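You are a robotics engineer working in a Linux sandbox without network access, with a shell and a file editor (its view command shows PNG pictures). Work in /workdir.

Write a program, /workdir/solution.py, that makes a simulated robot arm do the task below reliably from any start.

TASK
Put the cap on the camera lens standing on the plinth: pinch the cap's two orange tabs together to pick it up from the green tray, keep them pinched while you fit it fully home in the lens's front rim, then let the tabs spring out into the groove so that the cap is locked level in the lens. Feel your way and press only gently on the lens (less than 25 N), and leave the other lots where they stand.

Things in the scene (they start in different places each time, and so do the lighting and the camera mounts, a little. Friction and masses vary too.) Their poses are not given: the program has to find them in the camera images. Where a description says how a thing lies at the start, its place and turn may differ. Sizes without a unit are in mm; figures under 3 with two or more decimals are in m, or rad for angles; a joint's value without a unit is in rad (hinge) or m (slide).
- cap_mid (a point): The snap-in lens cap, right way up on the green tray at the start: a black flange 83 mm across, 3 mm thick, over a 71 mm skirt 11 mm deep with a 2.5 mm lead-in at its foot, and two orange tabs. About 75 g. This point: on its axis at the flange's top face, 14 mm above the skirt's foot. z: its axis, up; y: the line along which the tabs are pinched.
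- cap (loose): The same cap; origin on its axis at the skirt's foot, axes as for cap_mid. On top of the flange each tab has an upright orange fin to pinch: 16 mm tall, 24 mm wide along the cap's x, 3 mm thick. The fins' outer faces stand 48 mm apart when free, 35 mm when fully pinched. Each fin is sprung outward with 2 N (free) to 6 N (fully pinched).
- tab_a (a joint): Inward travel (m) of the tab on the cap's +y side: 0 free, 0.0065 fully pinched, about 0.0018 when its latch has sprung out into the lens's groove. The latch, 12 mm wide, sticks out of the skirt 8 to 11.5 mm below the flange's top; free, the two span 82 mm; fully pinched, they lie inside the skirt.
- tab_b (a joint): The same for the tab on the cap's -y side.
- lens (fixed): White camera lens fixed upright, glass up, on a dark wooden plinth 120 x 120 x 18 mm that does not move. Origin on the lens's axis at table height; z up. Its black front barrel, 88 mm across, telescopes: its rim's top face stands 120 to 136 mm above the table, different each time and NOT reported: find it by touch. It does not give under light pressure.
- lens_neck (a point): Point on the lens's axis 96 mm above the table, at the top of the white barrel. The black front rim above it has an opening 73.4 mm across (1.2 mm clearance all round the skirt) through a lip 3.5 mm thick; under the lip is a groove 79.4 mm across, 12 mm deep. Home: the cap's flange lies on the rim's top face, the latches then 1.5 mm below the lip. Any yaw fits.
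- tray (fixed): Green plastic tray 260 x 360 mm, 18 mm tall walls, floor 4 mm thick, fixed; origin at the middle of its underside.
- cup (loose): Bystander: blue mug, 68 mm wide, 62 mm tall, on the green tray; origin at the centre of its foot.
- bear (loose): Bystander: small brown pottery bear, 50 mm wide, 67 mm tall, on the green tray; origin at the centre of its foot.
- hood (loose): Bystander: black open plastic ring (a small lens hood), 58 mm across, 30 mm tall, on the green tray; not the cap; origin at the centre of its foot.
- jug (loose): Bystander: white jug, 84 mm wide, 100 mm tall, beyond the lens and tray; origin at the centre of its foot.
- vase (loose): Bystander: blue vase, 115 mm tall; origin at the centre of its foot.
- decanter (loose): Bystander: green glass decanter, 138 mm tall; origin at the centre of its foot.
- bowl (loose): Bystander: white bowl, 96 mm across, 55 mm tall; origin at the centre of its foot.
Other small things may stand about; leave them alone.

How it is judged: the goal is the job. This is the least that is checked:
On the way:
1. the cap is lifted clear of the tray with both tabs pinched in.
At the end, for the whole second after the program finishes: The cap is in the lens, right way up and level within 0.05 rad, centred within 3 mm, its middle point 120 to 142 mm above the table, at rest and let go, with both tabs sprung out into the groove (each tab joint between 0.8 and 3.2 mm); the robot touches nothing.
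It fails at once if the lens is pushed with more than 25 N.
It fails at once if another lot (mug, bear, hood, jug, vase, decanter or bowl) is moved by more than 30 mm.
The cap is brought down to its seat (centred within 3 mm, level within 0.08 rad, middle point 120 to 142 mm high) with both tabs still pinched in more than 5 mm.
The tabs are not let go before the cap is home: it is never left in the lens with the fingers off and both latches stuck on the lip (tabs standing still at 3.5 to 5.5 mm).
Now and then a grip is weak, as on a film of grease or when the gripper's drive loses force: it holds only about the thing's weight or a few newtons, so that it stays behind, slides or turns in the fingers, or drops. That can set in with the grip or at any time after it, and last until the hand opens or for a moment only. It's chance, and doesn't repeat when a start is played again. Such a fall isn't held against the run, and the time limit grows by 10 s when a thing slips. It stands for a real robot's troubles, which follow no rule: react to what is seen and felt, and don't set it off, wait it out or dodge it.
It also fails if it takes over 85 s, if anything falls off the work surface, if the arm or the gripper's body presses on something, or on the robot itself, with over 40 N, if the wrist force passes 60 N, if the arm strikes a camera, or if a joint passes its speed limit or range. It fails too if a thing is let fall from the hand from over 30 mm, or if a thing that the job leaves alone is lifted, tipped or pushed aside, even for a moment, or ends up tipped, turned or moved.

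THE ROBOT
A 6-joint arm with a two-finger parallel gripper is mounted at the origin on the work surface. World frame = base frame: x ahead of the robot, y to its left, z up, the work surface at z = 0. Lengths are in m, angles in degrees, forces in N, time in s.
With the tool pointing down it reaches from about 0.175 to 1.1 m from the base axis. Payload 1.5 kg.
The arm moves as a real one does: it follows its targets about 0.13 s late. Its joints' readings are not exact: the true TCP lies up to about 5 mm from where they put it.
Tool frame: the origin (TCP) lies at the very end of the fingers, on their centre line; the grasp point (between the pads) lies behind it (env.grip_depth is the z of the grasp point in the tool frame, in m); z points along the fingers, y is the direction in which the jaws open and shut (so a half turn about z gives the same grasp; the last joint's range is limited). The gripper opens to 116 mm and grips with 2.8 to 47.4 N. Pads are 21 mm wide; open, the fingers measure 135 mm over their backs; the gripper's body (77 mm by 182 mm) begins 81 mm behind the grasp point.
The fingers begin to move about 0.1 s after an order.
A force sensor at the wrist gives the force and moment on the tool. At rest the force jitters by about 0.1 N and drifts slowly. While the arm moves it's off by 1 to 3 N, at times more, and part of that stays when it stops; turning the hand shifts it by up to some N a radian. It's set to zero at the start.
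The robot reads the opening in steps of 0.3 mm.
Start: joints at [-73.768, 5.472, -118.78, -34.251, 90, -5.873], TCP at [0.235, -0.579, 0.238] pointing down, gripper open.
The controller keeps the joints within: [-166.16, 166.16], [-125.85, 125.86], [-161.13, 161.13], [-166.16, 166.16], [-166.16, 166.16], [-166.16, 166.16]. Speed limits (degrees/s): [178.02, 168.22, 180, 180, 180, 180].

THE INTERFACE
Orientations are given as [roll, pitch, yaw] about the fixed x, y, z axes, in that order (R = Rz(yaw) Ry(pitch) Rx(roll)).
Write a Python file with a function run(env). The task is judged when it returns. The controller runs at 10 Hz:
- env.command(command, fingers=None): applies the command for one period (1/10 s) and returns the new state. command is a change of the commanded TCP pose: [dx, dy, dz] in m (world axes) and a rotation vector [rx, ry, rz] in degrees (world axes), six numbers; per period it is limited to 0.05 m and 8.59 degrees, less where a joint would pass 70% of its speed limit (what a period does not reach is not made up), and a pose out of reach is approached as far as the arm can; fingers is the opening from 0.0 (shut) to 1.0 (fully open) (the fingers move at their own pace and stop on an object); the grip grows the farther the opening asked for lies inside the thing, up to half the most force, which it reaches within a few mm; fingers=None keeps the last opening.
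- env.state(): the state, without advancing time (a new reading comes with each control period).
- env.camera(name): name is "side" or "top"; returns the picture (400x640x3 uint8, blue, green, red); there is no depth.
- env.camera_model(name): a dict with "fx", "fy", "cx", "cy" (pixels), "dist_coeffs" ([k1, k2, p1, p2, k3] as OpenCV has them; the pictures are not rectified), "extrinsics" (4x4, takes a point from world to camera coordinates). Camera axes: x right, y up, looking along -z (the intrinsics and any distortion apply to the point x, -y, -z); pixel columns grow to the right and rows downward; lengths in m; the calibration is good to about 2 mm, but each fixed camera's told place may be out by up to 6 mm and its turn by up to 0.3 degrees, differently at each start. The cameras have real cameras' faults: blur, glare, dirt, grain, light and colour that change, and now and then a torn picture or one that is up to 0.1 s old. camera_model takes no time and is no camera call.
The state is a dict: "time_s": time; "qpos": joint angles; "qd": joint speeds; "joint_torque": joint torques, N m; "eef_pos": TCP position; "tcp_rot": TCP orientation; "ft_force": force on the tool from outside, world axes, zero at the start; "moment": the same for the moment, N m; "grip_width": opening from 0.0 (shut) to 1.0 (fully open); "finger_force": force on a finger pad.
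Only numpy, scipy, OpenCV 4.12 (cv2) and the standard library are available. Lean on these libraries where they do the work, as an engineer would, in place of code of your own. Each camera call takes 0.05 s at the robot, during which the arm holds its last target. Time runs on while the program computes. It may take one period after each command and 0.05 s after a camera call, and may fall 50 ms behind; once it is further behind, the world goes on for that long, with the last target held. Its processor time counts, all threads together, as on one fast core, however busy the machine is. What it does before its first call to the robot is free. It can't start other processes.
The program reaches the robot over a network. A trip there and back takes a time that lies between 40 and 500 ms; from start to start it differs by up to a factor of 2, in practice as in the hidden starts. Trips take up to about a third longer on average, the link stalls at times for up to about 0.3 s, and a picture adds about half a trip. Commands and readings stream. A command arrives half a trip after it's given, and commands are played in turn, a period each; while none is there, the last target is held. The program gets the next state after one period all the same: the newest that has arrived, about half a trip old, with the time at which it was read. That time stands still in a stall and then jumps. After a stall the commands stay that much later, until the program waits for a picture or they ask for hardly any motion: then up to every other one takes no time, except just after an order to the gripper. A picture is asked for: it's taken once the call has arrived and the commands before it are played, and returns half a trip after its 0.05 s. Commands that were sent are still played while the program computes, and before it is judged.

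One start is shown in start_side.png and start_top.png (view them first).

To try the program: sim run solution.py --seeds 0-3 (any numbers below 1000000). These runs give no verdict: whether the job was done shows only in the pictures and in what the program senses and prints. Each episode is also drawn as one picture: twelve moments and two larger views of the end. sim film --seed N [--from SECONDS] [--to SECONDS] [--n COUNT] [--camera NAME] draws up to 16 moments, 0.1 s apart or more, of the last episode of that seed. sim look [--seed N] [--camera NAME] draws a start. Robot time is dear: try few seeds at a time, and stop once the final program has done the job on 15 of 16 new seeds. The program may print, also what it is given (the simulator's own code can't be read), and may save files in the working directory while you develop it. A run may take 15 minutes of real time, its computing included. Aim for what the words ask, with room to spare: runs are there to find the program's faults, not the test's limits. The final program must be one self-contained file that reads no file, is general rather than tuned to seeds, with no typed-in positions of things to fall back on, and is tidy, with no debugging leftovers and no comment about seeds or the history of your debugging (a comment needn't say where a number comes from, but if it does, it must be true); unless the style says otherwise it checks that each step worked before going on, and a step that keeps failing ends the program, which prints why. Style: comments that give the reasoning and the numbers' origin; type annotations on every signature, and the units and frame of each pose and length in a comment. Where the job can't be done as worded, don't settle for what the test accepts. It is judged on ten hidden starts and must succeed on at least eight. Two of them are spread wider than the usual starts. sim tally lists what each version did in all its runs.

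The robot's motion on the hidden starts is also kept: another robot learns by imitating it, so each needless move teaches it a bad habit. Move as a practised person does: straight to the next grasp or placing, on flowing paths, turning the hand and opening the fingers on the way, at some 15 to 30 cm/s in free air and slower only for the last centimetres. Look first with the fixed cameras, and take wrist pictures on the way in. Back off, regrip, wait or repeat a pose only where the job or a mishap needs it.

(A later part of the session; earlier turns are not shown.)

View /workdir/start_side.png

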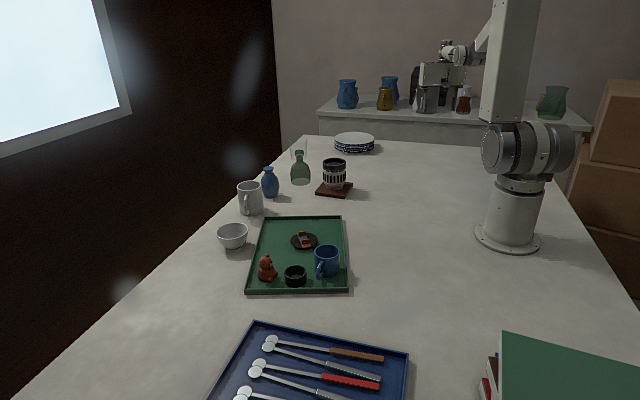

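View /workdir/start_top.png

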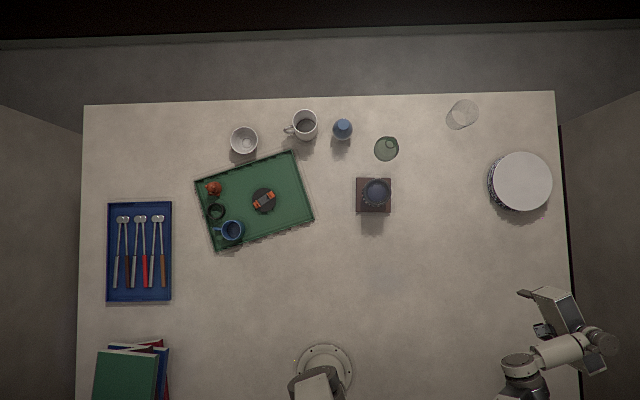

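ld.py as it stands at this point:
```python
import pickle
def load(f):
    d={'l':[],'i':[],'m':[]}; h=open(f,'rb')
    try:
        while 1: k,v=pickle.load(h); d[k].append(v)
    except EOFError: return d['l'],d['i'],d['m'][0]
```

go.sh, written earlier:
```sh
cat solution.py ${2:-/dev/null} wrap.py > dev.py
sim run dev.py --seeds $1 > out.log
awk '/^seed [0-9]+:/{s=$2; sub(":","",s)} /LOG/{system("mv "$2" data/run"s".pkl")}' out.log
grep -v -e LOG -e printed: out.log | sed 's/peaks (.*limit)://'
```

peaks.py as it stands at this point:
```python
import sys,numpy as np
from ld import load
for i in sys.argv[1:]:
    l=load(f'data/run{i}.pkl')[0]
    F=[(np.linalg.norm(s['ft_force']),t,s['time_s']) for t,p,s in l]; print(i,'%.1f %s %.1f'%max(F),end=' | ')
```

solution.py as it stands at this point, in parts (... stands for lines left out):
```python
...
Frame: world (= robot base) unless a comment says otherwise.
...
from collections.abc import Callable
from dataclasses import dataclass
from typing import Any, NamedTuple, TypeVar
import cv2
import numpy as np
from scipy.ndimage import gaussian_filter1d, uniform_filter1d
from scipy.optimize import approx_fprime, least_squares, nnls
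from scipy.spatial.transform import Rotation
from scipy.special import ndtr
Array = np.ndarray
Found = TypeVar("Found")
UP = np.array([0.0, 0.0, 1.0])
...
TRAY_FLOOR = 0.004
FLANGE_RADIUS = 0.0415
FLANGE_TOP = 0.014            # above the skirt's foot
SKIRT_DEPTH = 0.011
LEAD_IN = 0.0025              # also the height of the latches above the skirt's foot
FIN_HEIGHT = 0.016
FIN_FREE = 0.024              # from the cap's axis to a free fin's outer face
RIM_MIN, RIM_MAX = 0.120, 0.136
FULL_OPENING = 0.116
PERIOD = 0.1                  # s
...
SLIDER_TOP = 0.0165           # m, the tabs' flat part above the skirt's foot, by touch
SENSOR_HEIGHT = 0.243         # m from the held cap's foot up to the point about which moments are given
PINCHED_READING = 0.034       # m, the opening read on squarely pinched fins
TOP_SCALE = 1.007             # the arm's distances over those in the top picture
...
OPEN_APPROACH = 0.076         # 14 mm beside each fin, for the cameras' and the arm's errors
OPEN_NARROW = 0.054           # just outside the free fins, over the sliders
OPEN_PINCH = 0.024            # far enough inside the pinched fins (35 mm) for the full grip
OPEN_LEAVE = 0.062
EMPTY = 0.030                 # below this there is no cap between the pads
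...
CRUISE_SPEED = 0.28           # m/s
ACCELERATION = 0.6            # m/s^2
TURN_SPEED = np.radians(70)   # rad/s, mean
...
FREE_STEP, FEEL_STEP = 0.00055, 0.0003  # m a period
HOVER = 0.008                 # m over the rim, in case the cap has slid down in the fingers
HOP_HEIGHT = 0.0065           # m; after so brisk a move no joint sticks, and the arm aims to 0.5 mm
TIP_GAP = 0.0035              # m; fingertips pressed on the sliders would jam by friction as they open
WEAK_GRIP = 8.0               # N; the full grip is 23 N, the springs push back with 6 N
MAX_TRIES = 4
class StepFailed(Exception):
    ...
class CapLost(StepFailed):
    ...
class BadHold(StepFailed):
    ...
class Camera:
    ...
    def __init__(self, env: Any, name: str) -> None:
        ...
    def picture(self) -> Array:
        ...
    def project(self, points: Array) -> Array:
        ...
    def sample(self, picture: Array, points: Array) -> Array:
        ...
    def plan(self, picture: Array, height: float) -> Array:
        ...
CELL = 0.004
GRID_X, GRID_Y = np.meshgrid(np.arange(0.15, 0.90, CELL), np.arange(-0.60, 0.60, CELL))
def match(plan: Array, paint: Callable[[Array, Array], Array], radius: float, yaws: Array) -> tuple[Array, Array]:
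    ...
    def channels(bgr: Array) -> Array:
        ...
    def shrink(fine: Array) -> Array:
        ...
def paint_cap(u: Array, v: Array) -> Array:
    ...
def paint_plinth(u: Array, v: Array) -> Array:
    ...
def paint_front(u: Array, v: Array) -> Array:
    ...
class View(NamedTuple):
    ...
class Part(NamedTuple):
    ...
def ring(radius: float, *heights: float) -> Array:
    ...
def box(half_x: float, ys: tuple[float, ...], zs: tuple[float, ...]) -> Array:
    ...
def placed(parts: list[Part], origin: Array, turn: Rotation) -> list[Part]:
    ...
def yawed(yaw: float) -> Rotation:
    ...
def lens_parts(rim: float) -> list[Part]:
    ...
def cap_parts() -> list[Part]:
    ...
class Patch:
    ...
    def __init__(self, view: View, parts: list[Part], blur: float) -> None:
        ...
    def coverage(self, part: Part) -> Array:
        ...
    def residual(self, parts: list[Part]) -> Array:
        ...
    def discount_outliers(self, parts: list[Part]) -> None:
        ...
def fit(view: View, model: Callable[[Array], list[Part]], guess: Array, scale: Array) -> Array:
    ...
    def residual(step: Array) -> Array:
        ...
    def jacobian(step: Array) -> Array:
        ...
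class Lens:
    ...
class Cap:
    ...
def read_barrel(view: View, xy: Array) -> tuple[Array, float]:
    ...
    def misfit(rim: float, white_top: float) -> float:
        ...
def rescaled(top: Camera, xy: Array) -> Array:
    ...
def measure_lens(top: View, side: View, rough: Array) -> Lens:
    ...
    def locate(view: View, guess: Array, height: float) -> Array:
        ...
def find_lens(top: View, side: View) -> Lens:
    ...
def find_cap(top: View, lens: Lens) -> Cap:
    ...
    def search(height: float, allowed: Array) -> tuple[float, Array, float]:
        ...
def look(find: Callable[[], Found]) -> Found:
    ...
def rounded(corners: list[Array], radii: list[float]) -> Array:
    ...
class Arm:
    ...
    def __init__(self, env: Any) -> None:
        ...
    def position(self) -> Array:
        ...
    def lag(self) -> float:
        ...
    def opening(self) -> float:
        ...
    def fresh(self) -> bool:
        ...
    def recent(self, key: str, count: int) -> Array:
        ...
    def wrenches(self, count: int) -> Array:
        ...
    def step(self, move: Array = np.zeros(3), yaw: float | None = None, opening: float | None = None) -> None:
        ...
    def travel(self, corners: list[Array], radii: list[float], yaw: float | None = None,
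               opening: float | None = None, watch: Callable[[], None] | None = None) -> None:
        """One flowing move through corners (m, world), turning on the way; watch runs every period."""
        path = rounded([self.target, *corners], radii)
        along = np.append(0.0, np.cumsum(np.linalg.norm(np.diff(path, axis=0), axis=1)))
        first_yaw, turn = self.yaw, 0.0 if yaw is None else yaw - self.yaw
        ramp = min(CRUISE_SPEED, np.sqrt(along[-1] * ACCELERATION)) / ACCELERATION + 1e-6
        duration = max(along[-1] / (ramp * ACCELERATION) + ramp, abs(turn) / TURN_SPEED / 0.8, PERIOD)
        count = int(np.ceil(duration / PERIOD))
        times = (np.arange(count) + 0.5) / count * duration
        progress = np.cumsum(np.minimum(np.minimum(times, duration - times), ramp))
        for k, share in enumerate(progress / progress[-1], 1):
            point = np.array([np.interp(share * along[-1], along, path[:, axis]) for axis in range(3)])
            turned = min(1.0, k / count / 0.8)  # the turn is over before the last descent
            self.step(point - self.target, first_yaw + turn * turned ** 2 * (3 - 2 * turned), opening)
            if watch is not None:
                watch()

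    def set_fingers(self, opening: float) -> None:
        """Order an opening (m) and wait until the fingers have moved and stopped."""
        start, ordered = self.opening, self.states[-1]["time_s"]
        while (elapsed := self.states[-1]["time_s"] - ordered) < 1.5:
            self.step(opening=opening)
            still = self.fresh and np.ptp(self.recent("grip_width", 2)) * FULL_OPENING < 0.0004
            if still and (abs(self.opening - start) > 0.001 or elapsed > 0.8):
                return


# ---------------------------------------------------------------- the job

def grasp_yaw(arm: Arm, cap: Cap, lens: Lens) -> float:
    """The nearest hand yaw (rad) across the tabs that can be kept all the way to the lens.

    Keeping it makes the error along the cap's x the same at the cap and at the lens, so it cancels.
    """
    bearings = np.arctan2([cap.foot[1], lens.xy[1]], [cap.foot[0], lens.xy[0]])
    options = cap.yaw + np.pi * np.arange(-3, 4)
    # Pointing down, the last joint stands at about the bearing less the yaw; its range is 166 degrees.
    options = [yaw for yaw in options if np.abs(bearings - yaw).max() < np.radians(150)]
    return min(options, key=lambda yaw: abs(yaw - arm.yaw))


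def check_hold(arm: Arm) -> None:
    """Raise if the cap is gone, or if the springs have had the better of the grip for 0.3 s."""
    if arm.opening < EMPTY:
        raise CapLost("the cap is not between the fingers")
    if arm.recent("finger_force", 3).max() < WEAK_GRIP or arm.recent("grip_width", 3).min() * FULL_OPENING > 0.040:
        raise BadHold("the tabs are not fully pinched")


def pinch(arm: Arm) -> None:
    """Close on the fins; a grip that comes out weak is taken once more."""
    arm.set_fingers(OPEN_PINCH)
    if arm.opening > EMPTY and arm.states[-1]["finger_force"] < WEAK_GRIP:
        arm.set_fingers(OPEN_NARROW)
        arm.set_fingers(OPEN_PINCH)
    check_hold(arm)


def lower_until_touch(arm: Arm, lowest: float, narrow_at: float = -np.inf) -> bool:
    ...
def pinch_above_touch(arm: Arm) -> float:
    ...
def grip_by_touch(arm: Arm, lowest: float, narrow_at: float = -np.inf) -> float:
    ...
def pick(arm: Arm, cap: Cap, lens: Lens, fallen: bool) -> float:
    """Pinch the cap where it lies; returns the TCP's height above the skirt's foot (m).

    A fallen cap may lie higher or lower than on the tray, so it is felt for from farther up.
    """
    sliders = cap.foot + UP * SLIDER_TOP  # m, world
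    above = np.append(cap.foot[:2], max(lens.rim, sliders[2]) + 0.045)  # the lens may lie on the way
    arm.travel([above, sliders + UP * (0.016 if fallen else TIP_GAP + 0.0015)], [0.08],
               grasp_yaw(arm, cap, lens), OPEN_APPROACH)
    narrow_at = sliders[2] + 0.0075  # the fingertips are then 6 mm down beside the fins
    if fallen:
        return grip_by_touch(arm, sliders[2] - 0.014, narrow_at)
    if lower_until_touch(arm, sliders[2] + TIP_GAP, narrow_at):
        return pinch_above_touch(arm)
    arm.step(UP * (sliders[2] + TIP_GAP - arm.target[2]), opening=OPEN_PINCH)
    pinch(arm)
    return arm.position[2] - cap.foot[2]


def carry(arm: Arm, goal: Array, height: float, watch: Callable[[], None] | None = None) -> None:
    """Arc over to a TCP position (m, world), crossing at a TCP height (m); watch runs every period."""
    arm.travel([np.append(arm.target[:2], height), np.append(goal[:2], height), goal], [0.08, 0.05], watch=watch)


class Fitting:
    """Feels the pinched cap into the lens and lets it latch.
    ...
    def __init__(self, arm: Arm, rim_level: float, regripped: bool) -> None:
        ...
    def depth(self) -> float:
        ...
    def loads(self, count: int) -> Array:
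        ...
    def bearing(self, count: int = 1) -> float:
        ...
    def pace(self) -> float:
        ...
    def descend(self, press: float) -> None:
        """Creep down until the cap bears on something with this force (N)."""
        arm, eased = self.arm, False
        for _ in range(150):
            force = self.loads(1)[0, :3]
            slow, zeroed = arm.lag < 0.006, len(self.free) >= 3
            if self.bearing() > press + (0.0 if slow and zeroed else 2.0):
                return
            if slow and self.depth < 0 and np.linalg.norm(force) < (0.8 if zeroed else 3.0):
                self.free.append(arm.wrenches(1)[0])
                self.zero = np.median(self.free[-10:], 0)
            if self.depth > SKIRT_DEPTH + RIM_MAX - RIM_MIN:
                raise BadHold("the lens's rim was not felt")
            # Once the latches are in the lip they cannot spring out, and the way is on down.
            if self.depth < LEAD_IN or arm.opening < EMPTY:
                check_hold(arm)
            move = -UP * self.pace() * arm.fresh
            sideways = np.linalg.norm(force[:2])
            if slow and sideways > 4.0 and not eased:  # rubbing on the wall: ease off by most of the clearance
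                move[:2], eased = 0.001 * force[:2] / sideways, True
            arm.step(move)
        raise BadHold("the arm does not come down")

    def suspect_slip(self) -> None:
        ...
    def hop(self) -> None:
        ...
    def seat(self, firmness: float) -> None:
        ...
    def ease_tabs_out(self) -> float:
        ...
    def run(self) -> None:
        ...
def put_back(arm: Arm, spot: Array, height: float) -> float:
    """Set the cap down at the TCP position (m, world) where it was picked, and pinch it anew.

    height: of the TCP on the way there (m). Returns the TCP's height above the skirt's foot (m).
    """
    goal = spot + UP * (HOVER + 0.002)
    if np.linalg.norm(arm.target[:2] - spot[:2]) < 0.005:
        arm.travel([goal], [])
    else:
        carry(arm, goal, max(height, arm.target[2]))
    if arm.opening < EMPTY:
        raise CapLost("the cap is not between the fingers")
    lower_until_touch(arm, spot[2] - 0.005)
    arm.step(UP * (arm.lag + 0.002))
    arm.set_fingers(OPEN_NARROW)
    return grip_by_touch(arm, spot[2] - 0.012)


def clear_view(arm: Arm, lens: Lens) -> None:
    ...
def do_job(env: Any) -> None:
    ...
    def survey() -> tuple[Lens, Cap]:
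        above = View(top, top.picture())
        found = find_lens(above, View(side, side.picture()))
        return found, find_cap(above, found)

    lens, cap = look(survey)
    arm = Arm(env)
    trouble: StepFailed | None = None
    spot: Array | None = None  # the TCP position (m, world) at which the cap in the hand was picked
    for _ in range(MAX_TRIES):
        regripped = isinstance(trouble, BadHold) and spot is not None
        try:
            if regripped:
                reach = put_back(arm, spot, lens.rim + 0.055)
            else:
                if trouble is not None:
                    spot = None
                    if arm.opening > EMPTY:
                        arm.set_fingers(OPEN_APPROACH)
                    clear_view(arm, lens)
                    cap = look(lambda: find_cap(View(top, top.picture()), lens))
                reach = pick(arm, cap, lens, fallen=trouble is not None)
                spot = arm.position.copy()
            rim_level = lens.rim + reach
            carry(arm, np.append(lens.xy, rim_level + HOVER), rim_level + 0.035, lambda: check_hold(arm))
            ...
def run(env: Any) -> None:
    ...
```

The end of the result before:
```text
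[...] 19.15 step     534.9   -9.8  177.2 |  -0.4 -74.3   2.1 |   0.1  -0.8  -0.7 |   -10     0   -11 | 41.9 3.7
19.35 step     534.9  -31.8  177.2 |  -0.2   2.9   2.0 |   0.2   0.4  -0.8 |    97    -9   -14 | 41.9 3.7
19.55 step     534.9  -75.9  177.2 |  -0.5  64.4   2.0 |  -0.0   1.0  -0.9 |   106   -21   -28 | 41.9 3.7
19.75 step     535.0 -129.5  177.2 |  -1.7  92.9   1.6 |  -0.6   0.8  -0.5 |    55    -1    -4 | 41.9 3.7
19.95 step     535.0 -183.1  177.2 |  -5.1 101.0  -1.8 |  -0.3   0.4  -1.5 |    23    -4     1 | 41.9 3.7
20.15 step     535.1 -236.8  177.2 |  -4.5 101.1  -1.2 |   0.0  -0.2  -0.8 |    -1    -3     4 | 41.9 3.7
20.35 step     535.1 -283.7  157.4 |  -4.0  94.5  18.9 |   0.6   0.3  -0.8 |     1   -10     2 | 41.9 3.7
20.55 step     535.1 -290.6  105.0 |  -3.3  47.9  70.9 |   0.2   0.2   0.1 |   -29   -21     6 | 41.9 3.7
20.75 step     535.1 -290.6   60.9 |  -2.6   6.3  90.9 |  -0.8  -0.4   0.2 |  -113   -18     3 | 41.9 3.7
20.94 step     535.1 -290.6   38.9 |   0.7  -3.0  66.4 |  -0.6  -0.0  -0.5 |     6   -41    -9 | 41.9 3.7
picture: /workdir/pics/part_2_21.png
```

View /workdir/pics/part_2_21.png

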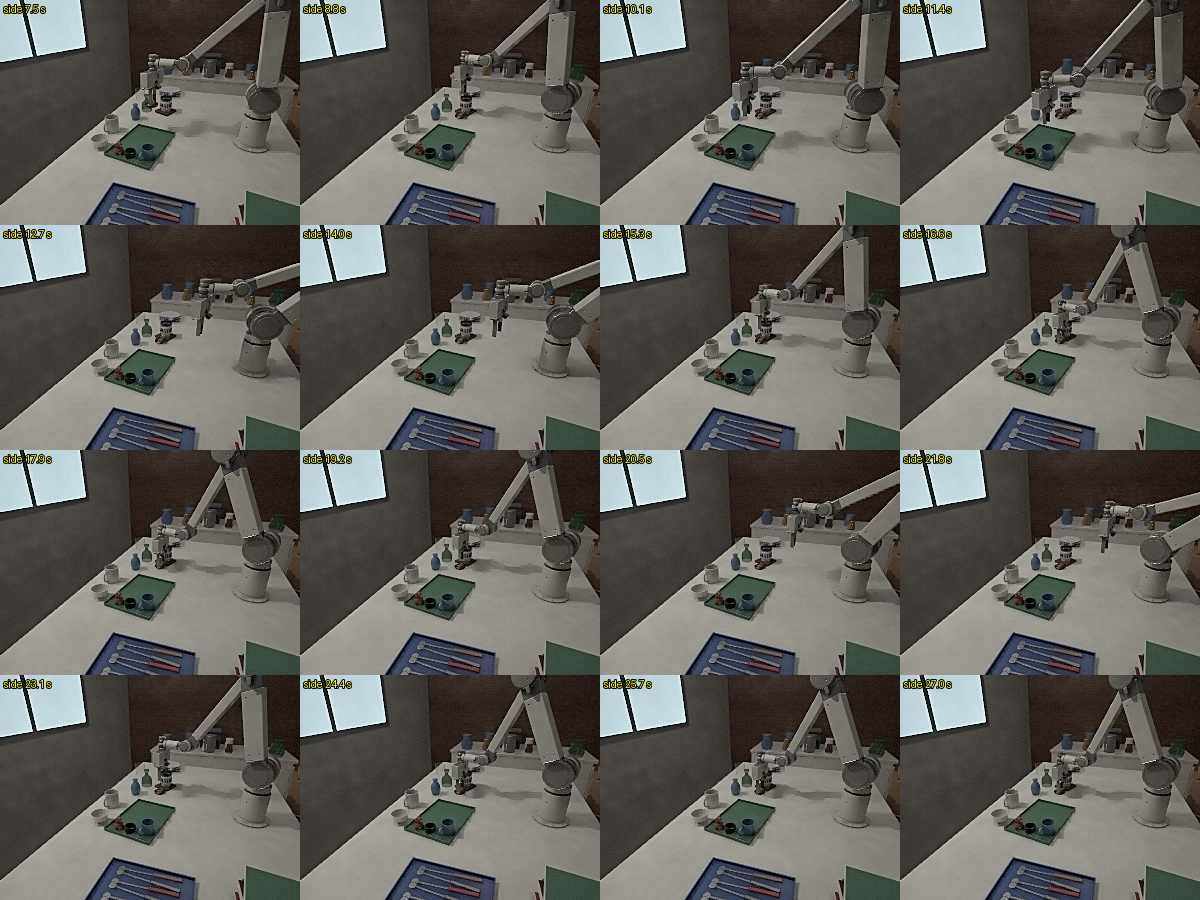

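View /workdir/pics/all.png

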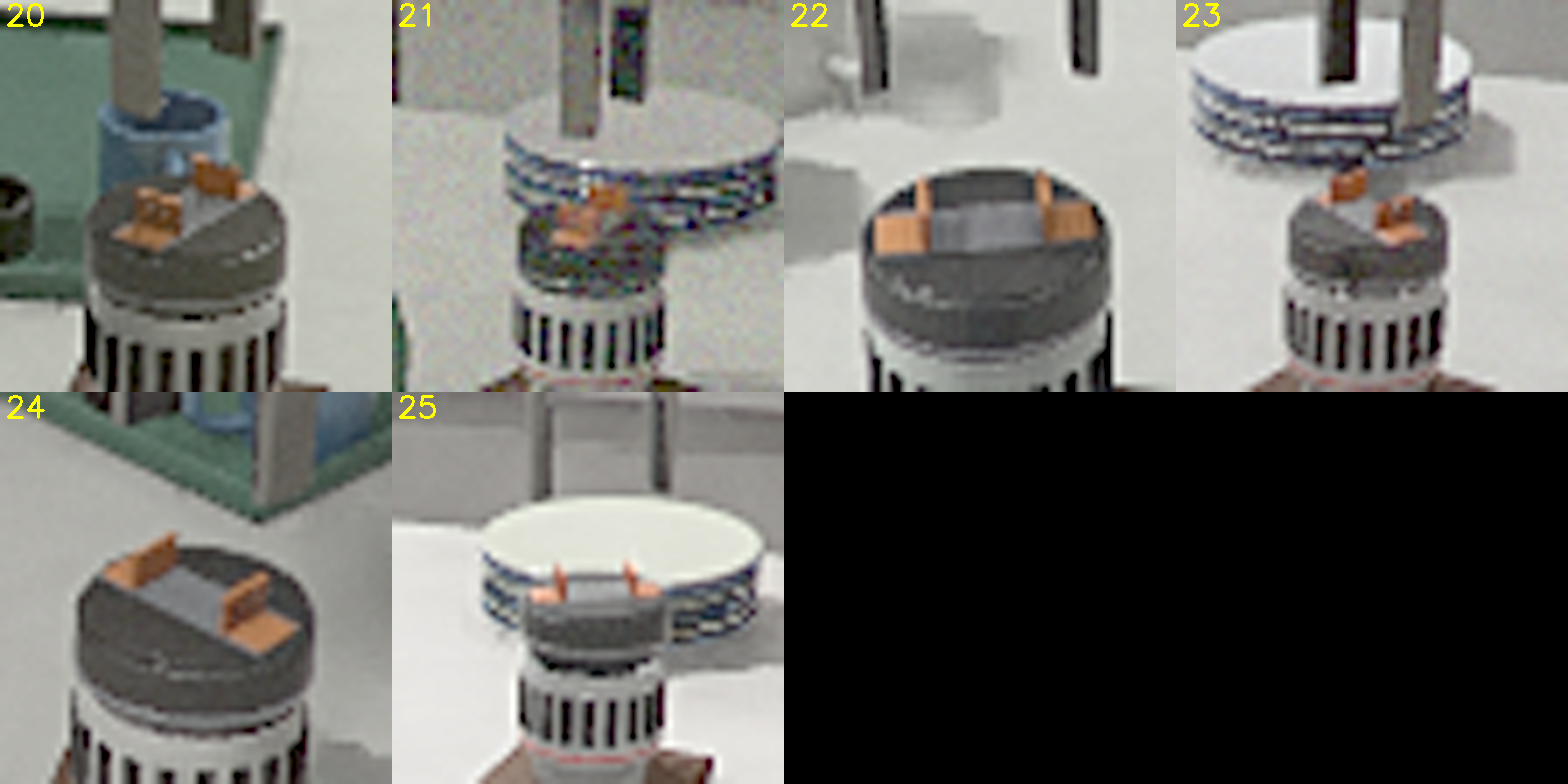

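```bash
cd /workdir; python3 - <<'E'
s=open('solution.py').read()
a=s.index('    def set_fingers'); b=s.index('# ---------------------------------------------------------------- the job')
s=s[:a]+'''    def open_fingers(self, opening: float) -> None:
        """Open the fingers (m) and wait until they are there."""
        for _ in range(15):
            self.step(opening=opening)
            if self.opening > opening - 0.0015:
                return

    def close_fingers(self) -> None:
        """Close on the fins, and wait until the fingers have stopped inside the free fins' span."""
        inside = min(self.opening, 2 * FIN_FREE) - 0.002
        for _ in range(15):
            self.step(opening=OPEN_PINCH)
            if self.fresh and self.opening < inside and np.ptp(self.recent("grip_width", 2)) * FULL_OPENING < 0.0004:
                return


'''+s[b:]
s=s.replace("arm.set_fingers(OPEN_PINCH)","arm.close_fingers()").replace("arm.set_fingers(","arm.open_fingers(")
s=s.replace('''def check_hold(arm: Arm) -> None:
    """Raise if the cap is gone, or if the springs have had the better of the grip for 0.3 s."""
    if arm.opening < EMPTY:
        raise CapLost("the cap is not between the fingers")
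''','''def check_room(cap: Cap, lens: Lens) -> None:
    """Down at the table the gripper's body (77 by 182 mm) is lower than the lens (88 mm across)."""
    offset = yawed(cap.yaw).inv().apply(np.append(lens.xy - cap.foot[:2], 0.0))[:2]  # m, cap frame
    if cap.foot[2] <= TRAY_FLOOR and np.linalg.norm(np.maximum(abs(offset) - [0.0385, 0.091], 0.0)) < 0.046:
        raise StepFailed("the cap lies too near the lens for the hand to reach it")


def check_present(arm: Arm) -> None:
    if arm.opening < EMPTY:
        raise CapLost("the cap is not between the fingers")


def check_hold(arm: Arm) -> None:
    """Raise if the cap is gone, or if the springs have had the better of the grip for 0.3 s."""
    check_present(arm)
''')
s=s.replace('''    sliders = cap.foot + UP * SLIDER_TOP  # m''','''    check_room(cap, lens)
    sliders = cap.foot + UP * SLIDER_TOP  # m''')
s=s.replace('''        carry(arm, goal, max(height, arm.target[2]))
    if arm.opening < EMPTY:
        raise CapLost("the cap is not between the fingers")
''','''        carry(arm, goal, max(height, arm.target[2]), check_present)
    check_present(arm)
''')
s=s.replace('''            # Once the latches are in the lip they cannot spring out, and the way is on down.
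            if self.depth < LEAD_IN or arm.opening < EMPTY:
''','''            check_present(arm)
            if self.depth < LEAD_IN:  # deeper, the lip holds the latches in, and the way is on down
''')
s=s.replace("watch: Callable[[], None] | None = None) -> None:\n        \"\"\"One","watch: Callable[[\"Arm\"], None] | None = None) -> None:\n        \"\"\"One").replace("watch: Callable[[], None] | None = None","watch: Callable[[Arm], None]").replace("                watch()","                watch(self)").replace("lambda: check_hold(arm))","check_hold)")
open('solution.py','w').write(s)
E
sed -i 's/^_e=Fit/_e=Fit/' fin.py; bash go.sh 30-35 fin.py | grep -v drawn
cat > seq.py <<'E'
import sys,itertools
from ld import load
for i in sys.argv[1:]:
    l=load(f'data/run{i}.pkl')[0]
    print(i,' '.join('%s:%d'%(k[:6],len(list(g))) for k,g in itertools.groupby(x[0] for x in l)))
E
python3 seq.py 30 31 32 33 34 35; sed -n 1,20p solution.py; sed -n '/^class StepFailed/,/^def read_barrel/p;/-- motion/,/^def check_room/p' solution.py; awk 'length>120' solution.py
```

```text
seed 30: ran (20.39 s, 0.59 s of it while the program computed)
   {'wrist_N': 8.94, 'joint_speed': 0.33}
      hop depth 0.2 [-4.  -2.6]
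      depth 10.8 span 45.4
    the cap is locked in the lens
seed 31: ran (19.76 s, 0.68 s of it while the program computed)
   {'wrist_N': 8.63, 'joint_speed': 0.26}
      hop depth 2.0 [-1.4  1.6]
      depth 11.8 span 44.7
    the cap is locked in the lens
seed 32: ran (18.14 s, 0.61 s of it while the program computed)
   {'wrist_N': 6.98, 'joint_speed': 0.26}
      hop depth -0.4 [-4.3 -2.2]
      depth 10.9 span 44.7
    the cap is locked in the lens
seed 33: ran (18.64 s, 0.62 s of it while the program computed)
   {'wrist_N': 11.01, 'joint_speed': 0.29}
      hop depth -0.7 [-3.  -3.8]
      depth 11.0 span 44.7
    the cap is locked in the lens
seed 34: ran (20.02 s, 0.6 s of it while the program computed)
   {'wrist_N': 13.34, 'joint_speed': 0.27}
      hop depth 0.9 [ 4.4 -1.8]
      depth 11.1 span 44.7
    the cap is locked in the lens
seed 35: ran (16.87 s, 0.63 s of it while the program computed)
   {'wrist_N': 6.41, 'joint_speed': 0.2}
      depth 11.5 span 43.9
    the cap is locked in the lens
6 run
30 pick:37 lower_:8 pick:1 close_:6 carry:25 descen:24 hop:9 descen:40 seat:3 ease_t:12 do_job:7
31 pick:26 lower_:8 pick:1 close_:5 carry:30 descen:31 hop:9 descen:37 seat:3 ease_t:11 do_job:7
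32 pick:30 lower_:6 pick:1 close_:5 carry:23 descen:21 hop:9 descen:40 seat:3 ease_t:10 do_job:7
33 pick:26 lower_:8 pick:1 close_:6 carry:25 descen:22 hop:9 descen:38 seat:3 ease_t:11 do_job:7
34 pick:36 lower_:7 pick:1 close_:6 carry:21 descen:25 hop:9 descen:44 seat:3 ease_t:11 do_job:7
35 pick:26 lower_:7 pick:1 close_:5 carry:30 descen:53 seat:3 ease_t:10 do_job:7
"""Pinch the lens cap, lift it from the tray and lock it in the lens.

The fixed cameras place the cap and the lens to within some millimetres, which is
more than the fit allows, so the last millimetres are found with the wrist sensor.

Units: lengths in m, forces in N, moments in N m, times in s, angles in rad.
Frame: world (= robot base) unless a comment says otherwise.
"""
from collections.abc import Callable
from dataclasses import dataclass
from typing import Any, NamedTuple, TypeVar

import cv2
import numpy as np
from scipy.ndimage import gaussian_filter1d, uniform_filter1d
from scipy.optimize import approx_fprime, least_squares, nnls
from scipy.spatial.transform import Rotation
from scipy.special import ndtr

Array = np.ndarray
class StepFailed(Exception):
    """A step did not work; the message says why."""


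class CapLost(StepFailed):
    """The cap is no longer between the fingers."""


class BadHold(StepFailed):
    """The cap is still in the hand, but has to be put down and gripped anew."""


# ---------------------------------------------------------------- vision

class Camera:
    """A fixed camera with its calibration."""

    def __init__(self, env: Any, name: str) -> None:
        model = env.camera_model(name)
        self.env, self.name = env, name
        self.matrix = np.array([[model["fx"], 0, model["cx"]], [0, model["fy"], model["cy"]], [0, 0, 1.0]])
        self.distortion = np.asarray(model["dist_coeffs"], float)
        # World to OpenCV's camera frame (y down, looking along +z).
        pose = np.diag([1.0, -1.0, -1.0, 1.0]) @ np.asarray(model["extrinsics"])
        self.rotation, self.translation = pose[:3, :3], pose[:3, 3]
        self.centre = -self.rotation.T @ self.translation  # m, world

    def picture(self) -> Array:
        return self.env.camera(self.name)

    def project(self, points: Array) -> Array:
        """Pixels (column, row) of world points (N x 3, m)."""
        local = points @ self.rotation.T + self.translation
        return cv2.projectPoints(local, np.zeros(3), np.zeros(3), self.matrix, self.distortion)[0][:, 0]

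    def sample(self, picture: Array, points: Array) -> Array:
        """The picture's colours at a grid of world points (rows x columns x 3, m)."""
        pixels = self.project(points.reshape(-1, 3)).reshape(*points.shape[:2], 2).astype(np.float32)
        return cv2.remap(picture.astype(np.float32), pixels, None, cv2.INTER_CUBIC, borderMode=cv2.BORDER_REPLICATE)

    def plan(self, picture: Array, height: float) -> Array:
        """The picture redrawn over the search grid, as if everything lay at this height (m)."""
        return self.sample(picture, np.stack([GRID_X, GRID_Y, np.full_like(GRID_X, height)], -1))


# The part of the table that is searched (m, world), in cells about one top-camera pixel wide.
CELL = 0.004
GRID_X, GRID_Y = np.meshgrid(np.arange(0.15, 0.90, CELL), np.arange(-0.60, 0.60, CELL))


def match(plan: Array, paint: Callable[[Array, Array], Array], radius: float, yaws: Array) -> tuple[Array, Array]:
    """Best normalised correlation, and its yaw, of a round template at every grid cell.

    paint(u, v) gives the template's (blue, green, red) at points in its own frame (m);
    radius (m) bounds it. Each channel's mean is removed, so colour casts and haze cancel.
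    """
    def channels(bgr: Array) -> Array:
        blue, green, red = cv2.split(bgr.astype(np.float32))
        return cv2.merge([1.5 * (red - green), (blue + green + red) / 3])

    def shrink(fine: Array) -> Array:
        return cv2.resize(fine.astype(np.float32), (2 * half + 1,) * 2, interpolation=cv2.INTER_AREA)

    half = int(np.ceil(radius / CELL))
    x, y = np.meshgrid(*[np.arange(-3 * half - 1, 3 * half + 2) * CELL / 3] * 2)
    window = shrink(np.hypot(x, y) < radius)
    window /= window.sum()
    image = channels(plan)
    variance = (cv2.filter2D(image ** 2, -1, window) - cv2.filter2D(image, -1, window) ** 2).sum(-1)
    scores = []
    for yaw in yaws:
        template = shrink(channels(paint(x * np.cos(yaw) + y * np.sin(yaw), y * np.cos(yaw) - x * np.sin(yaw))))
        template -= np.tensordot(window, template, 2)
        template /= np.sqrt(np.tensordot(window, template ** 2, 2).sum())
        scores.append(sum(cv2.filter2D(image[..., k], -1, template[..., k] * window) for k in range(2)))
    # The added variance keeps grain on bare surfaces from scoring.
    return np.max(scores, 0) / np.sqrt(variance + 25.0), yaws[np.argmax(scores, 0)]


def paint_cap(u: Array, v: Array) -> Array:
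    """The cap from above (cap frame, m): black, with a grey guide between two orange tabs."""
    bgr = np.full((*u.shape, 3), 40.0)
    bgr[(abs(u) < 0.012) & (abs(v) < 0.039)] = 50, 75, 145
    bgr[(abs(u) < 0.012) & (abs(v) < 0.020)] = 85
    return bgr


def paint_plinth(u: Array, v: Array) -> Array:
    """The plinth from above (lens frame, m): a brown square on the pale table, dark in the middle."""
    bgr = np.full((*u.shape, 3), 140.0)
    bgr[(abs(u) < 0.06) & (abs(v) < 0.06)] = 25, 35, 70
    bgr[np.hypot(u, v) < 0.048] = 40
    return bgr


def paint_front(u: Array, v: Array) -> Array:
    """The lens's front end from above (lens frame, m): bluish glass in a black ring."""
    bgr = np.full((*u.shape, 3), 35.0)
    bgr[np.hypot(u, v) < 0.029] = 85, 55, 55
    return bgr


class View(NamedTuple):
    camera: Camera
    picture: Array


class Part(NamedTuple):
    """A convex piece of a model."""
    points: Array           # m
    shade: float            # its usual brightness, 0 to 1
    recessed: bool = False  # seen only through the part before it


def ring(radius: float, *heights: float) -> Array:
    """Points (m) on level circles about the z axis."""
    angles = np.linspace(0, 2 * np.pi, 24, endpoint=False)
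    return np.array([[radius * np.cos(a), radius * np.sin(a), z] for z in heights for a in angles])


def box(half_x: float, ys: tuple[float, ...], zs: tuple[float, ...]) -> Array:
    """Corners (m) of a box centred in x."""
    return np.array([[x, y, z] for x in (-half_x, half_x) for y in ys for z in zs])


def placed(parts: list[Part], origin: Array, turn: Rotation) -> list[Part]:
    """Parts moved from their own frame to a pose (m, world)."""
    matrix = turn.as_matrix()
    return [Part(part.points @ matrix.T + origin, part.shade, part.recessed) for part in parts]


def yawed(yaw: float) -> Rotation:
    return Rotation.from_rotvec(UP * yaw)


def lens_parts(rim: float) -> list[Part]:
    """The lens (lens frame, m), back to front, for a rim height (m).

    Sizes that the description does not give were measured in pictures of the lens.
    """
    half = 0.0585  # the dark plinth looks about 3 mm smaller than it is
    return [Part(box(half, (-half, half), (0.001, 0.018)), 0.12), Part(box(half, (-half, half), (0.018,)), 0.2),
            Part(ring(0.0333, 0.018, 0.041), 0.7),                  # mount
            Part(ring(0.043, 0.041, 0.053), 0.8),                   # white barrel
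            Part(ring(0.043, 0.053, 0.083), 0.45),                  # its black ribs
            Part(ring(0.0416, 0.083, 0.096), 0.95),
            Part(ring(0.038, 0.096, rim - 0.018), 0.1),             # inner tube
            Part(ring(0.0425, rim - 0.022, rim - 0.018), 0.45),     # silver band
            Part(ring(0.044, rim - 0.0175, rim), 0.17), Part(ring(0.044, rim), 0.2),
            Part(ring(0.0367, rim), 0.08), Part(ring(0.030, rim - 0.014), 0.28, recessed=True)]  # opening, glass


def cap_parts() -> list[Part]:
    """The free cap (cap frame, m), bottom to top: flange, grey guide, the tabs' sliders and fins."""
    parts = [Part(ring(FLANGE_RADIUS, SKIRT_DEPTH, FLANGE_TOP), 0.17),
             Part(box(0.0115, (-FIN_FREE, FIN_FREE), (FLANGE_TOP,)), 0.4)]
    for inner, outer, top in ((FIN_FREE, 0.040, SLIDER_TOP), (FIN_FREE - 0.003, FIN_FREE, FLANGE_TOP + FIN_HEIGHT)):
        parts += [Part(box(0.012, (side * inner, side * outer), (FLANGE_TOP, top)), 0.5) for side in (-1, 1)]
    return parts


class Patch:
    """The pixels round a thing, to be explained by flat-coloured parts over a background."""

    def __init__(self, view: View, parts: list[Part], blur: float) -> None:
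        """parts: in the world frame. blur: pixels."""
        outline = view.camera.project(np.vstack([part.points for part in parts]))
        mask = np.zeros(view.picture.shape[:2], np.uint8)
        cv2.fillConvexPoly(mask, cv2.convexHull(np.round(outline).astype(np.int32)), 1)
        rows, columns = np.nonzero(cv2.dilate(mask, np.ones((9, 9), np.uint8)))
        if len(rows) < 100:
            raise StepFailed(f"the thing lies outside the {view.camera.name} picture")
        self.camera = view.camera
        self.softness = np.hypot(1.3, 3.2 * blur)  # pixels; a ramp as wide as the blurred edge
        self.pixels = np.stack([columns, rows]).astype(np.float32)
        self.colours = cv2.GaussianBlur(view.picture.astype(float), (0, 0), blur)[rows, columns]
        self.ramps = ((self.pixels - self.pixels.mean(1, keepdims=True)) / 20.0).T
        self.weights = np.ones((len(rows), 1))

    def coverage(self, part: Part) -> Array:
        """The share of each pixel that a part covers."""
        hull = cv2.convexHull(self.camera.project(part.points).astype(np.float32))[:, 0]
        normals = (np.roll(hull, -1, 0) - hull)[:, ::-1] * np.float32([1, -1])
        normals /= np.linalg.norm(normals, axis=1, keepdims=True) + 1e-9
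        distance = (normals @ self.pixels - (normals * hull).sum(1, keepdims=True)).max(0)
        return np.clip(0.5 - distance / self.softness, 0, 1)

    def residual(self, parts: list[Part]) -> Array:
        """Weighted colour errors. The light is solved for, and each part's colour near its usual shade."""
        covers = [self.coverage(part) for part in parts]
        behind, shares = np.ones(len(self.colours)), np.zeros((len(self.colours), len(parts)))
        for k in reversed(range(len(parts))):
            cover = np.minimum(covers[k], covers[k - 1]) if parts[k].recessed else covers[k]
            shares[:, k] = cover * behind
            behind = behind - shares[:, k]
        basis = np.column_stack([shares, shares @ [part.shade for part in parts], 1 - behind, self.ramps,
                                 behind, self.ramps * behind[:, None]])
        prior = np.where(np.arange(basis.shape[1]) < len(parts), 100.0, 1e-3)  # in pixels' worth
        weighted = basis * self.weights ** 2
        colours = np.linalg.solve(weighted.T @ basis + np.diag(prior), weighted.T @ self.colours)
        return np.vstack([(basis @ colours - self.colours) * self.weights, colours * np.sqrt(prior)[:, None]])

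    def discount_outliers(self, parts: list[Part]) -> None:
        """Cauchy weights, against shadows, highlights and things in the background."""
        error = np.linalg.norm(self.residual(parts)[:len(self.weights)] / self.weights, axis=1, keepdims=True)
        self.weights = 1 / np.sqrt(1 + (error / (4 * np.median(error) + 1e-6)) ** 2)


def fit(view: View, model: Callable[[Array], list[Part]], guess: Array, scale: Array) -> Array:
    """Parameters for which the parts model(parameters) best explain the picture.

    scale: the change of each parameter that moves the outline by about 1 mm.
    """
    def residual(step: Array) -> Array:
        return patch.residual(model(guess + step * scale)).ravel()

    def jacobian(step: Array) -> Array:
        return approx_fprime(step, residual, 0.5)

    # First blurred, to draw in from afar; then sharp, and wary of what the model leaves out.
    for blur, wary in ((1.5, False), (0.7, True)):
        patch = Patch(view, model(guess), blur)
        if wary:
            patch.discount_outliers(model(guess))
        guess = guess + scale * least_squares(residual, np.zeros(len(guess)), jacobian, x_scale=8.0, max_nfev=7).x
    return guess


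@dataclass
class Lens:
    xy: Array       # the axis (m, world)
    rim: float      # the rim's top face above the table, as seen (m)
    shift: Array    # what to add to places seen by the top camera (m, world x and y)


@dataclass
class Cap:
    foot: Array     # the middle of the skirt's foot (m, world)
    yaw: float      # of the cap's x axis (rad, world), up to a half turn


def read_barrel(view: View, xy: Array) -> tuple[Array, float]:
# ---------------------------------------------------------------- motion

def rounded(corners: list[Array], radii: list[float]) -> Array:
    """A dense path (m, world) along a polyline whose inner corners are rounded over these lengths (m)."""
    path = [corners[0][None]]
    t = np.linspace(0, 1, 20)[:, None]
    for before, corner, after, radius in zip(corners, corners[1:], corners[2:], radii):
        ends = []
        for other in (before, after):
            length = np.linalg.norm(other - corner) + 1e-9
            # A leg with a corner at each end gives half its length to each.
            room = length if other is corners[0] or other is corners[-1] else length / 2
            ends.append(corner + (other - corner) * min(radius, room) / length)
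        path.append((1 - t) ** 2 * ends[0] + 2 * t * (1 - t) * corner + t ** 2 * ends[1])
    return np.vstack([*path, corners[-1]])


class Arm:
    """The commanded pose, always pointing straight down, and the readings so far."""

    def __init__(self, env: Any) -> None:
        self.env = env
        self.states = [env.state()]
        self.target = self.position.copy()  # commanded TCP (m, world)
        self.attitude = Rotation.from_euler("xyz", self.states[-1]["tcp_rot"], degrees=True)
        self.yaw = np.radians(self.states[-1]["tcp_rot"][2])

    @property
    def position(self) -> Array:
        """Measured TCP (m, world)."""
        return np.asarray(self.states[-1]["eef_pos"])

    @property
    def lag(self) -> float:
        """How far the measured TCP is above its target (m)."""
        return self.position[2] - self.target[2]

    @property
    def opening(self) -> float:
        """Measured distance between the pads (m)."""
        return self.states[-1]["grip_width"] * FULL_OPENING

    @property
    def fresh(self) -> bool:
        """False while the link stalls and the last reading is repeated."""
        return self.states[-1]["time_s"] > self.states[-2]["time_s"]

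    def recent(self, key: str, count: int) -> Array:
        """The last readings of one entry of the state, oldest first."""
        return np.array([state[key] for state in self.states[-count:]])

    def wrenches(self, count: int) -> Array:
        """The last readings of the wrist's force (N) and moment (N m), world axes, one a row."""
        return np.hstack([self.recent("ft_force", count), self.recent("moment", count)])

    def step(self, move: Array = np.zeros(3), yaw: float | None = None, opening: float | None = None) -> None:
        """One period: shift the target (m, world), turn to a yaw (rad), order an opening (m)."""
        self.yaw = self.yaw if yaw is None else yaw
        attitude = Rotation.from_euler("xyz", [np.pi, 0.0, self.yaw])
        command = np.append(move, (attitude * self.attitude.inv()).as_rotvec(degrees=True))
        self.states.append(self.env.command(command, None if opening is None else opening / FULL_OPENING))
        self.target, self.attitude = self.target + move, attitude

    def travel(self, corners: list[Array], radii: list[float], yaw: float | None = None,
               opening: float | None = None, watch: Callable[["Arm"], None] | None = None) -> None:
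        """One flowing move through corners (m, world), turning on the way; watch runs every period."""
        path = rounded([self.target, *corners], radii)
        along = np.append(0.0, np.cumsum(np.linalg.norm(np.diff(path, axis=0), axis=1)))
        first_yaw, turn = self.yaw, 0.0 if yaw is None else yaw - self.yaw
        ramp = min(CRUISE_SPEED, np.sqrt(along[-1] * ACCELERATION)) / ACCELERATION + 1e-6
        duration = max(along[-1] / (ramp * ACCELERATION) + ramp, abs(turn) / TURN_SPEED / 0.8, PERIOD)
        count = int(np.ceil(duration / PERIOD))
        times = (np.arange(count) + 0.5) / count * duration
        progress = np.cumsum(np.minimum(np.minimum(times, duration - times), ramp))
        for k, share in enumerate(progress / progress[-1], 1):
            point = np.array([np.interp(share * along[-1], along, path[:, axis]) for axis in range(3)])
            turned = min(1.0, k / count / 0.8)  # the turn is over before the last descent
            self.step(point - self.target, first_yaw + turn * turned ** 2 * (3 - 2 * turned), opening)
            if watch is not None:
                watch(self)

    def open_fingers(self, opening: float) -> None:
        """Open the fingers (m) and wait until they are there."""
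        for _ in range(15):
            self.step(opening=opening)
            if self.opening > opening - 0.0015:
                return

    def close_fingers(self) -> None:
        """Close on the fins, and wait until the fingers have stopped inside the free fins' span."""
        inside = min(self.opening, 2 * FIN_FREE) - 0.002
        for _ in range(15):
            self.step(opening=OPEN_PINCH)
            if self.fresh and self.opening < inside and np.ptp(self.recent("grip_width", 2)) * FULL_OPENING < 0.0004:
                return


# ---------------------------------------------------------------- the job

def grasp_yaw(arm: Arm, cap: Cap, lens: Lens) -> float:
    """The nearest hand yaw (rad) across the tabs that can be kept all the way to the lens.

    Keeping it makes the error along the cap's x the same at the cap and at the lens, so it cancels.
    """
    bearings = np.arctan2([cap.foot[1], lens.xy[1]], [cap.foot[0], lens.xy[0]])
    options = cap.yaw + np.pi * np.arange(-3, 4)
    # Pointing down, the last joint stands at about the bearing less the yaw; its range is 166 degrees.
    options = [yaw for yaw in options if np.abs(bearings - yaw).max() < np.radians(150)]
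    return min(options, key=lambda yaw: abs(yaw - arm.yaw))


def check_room(cap: Cap, lens: Lens) -> None:
```

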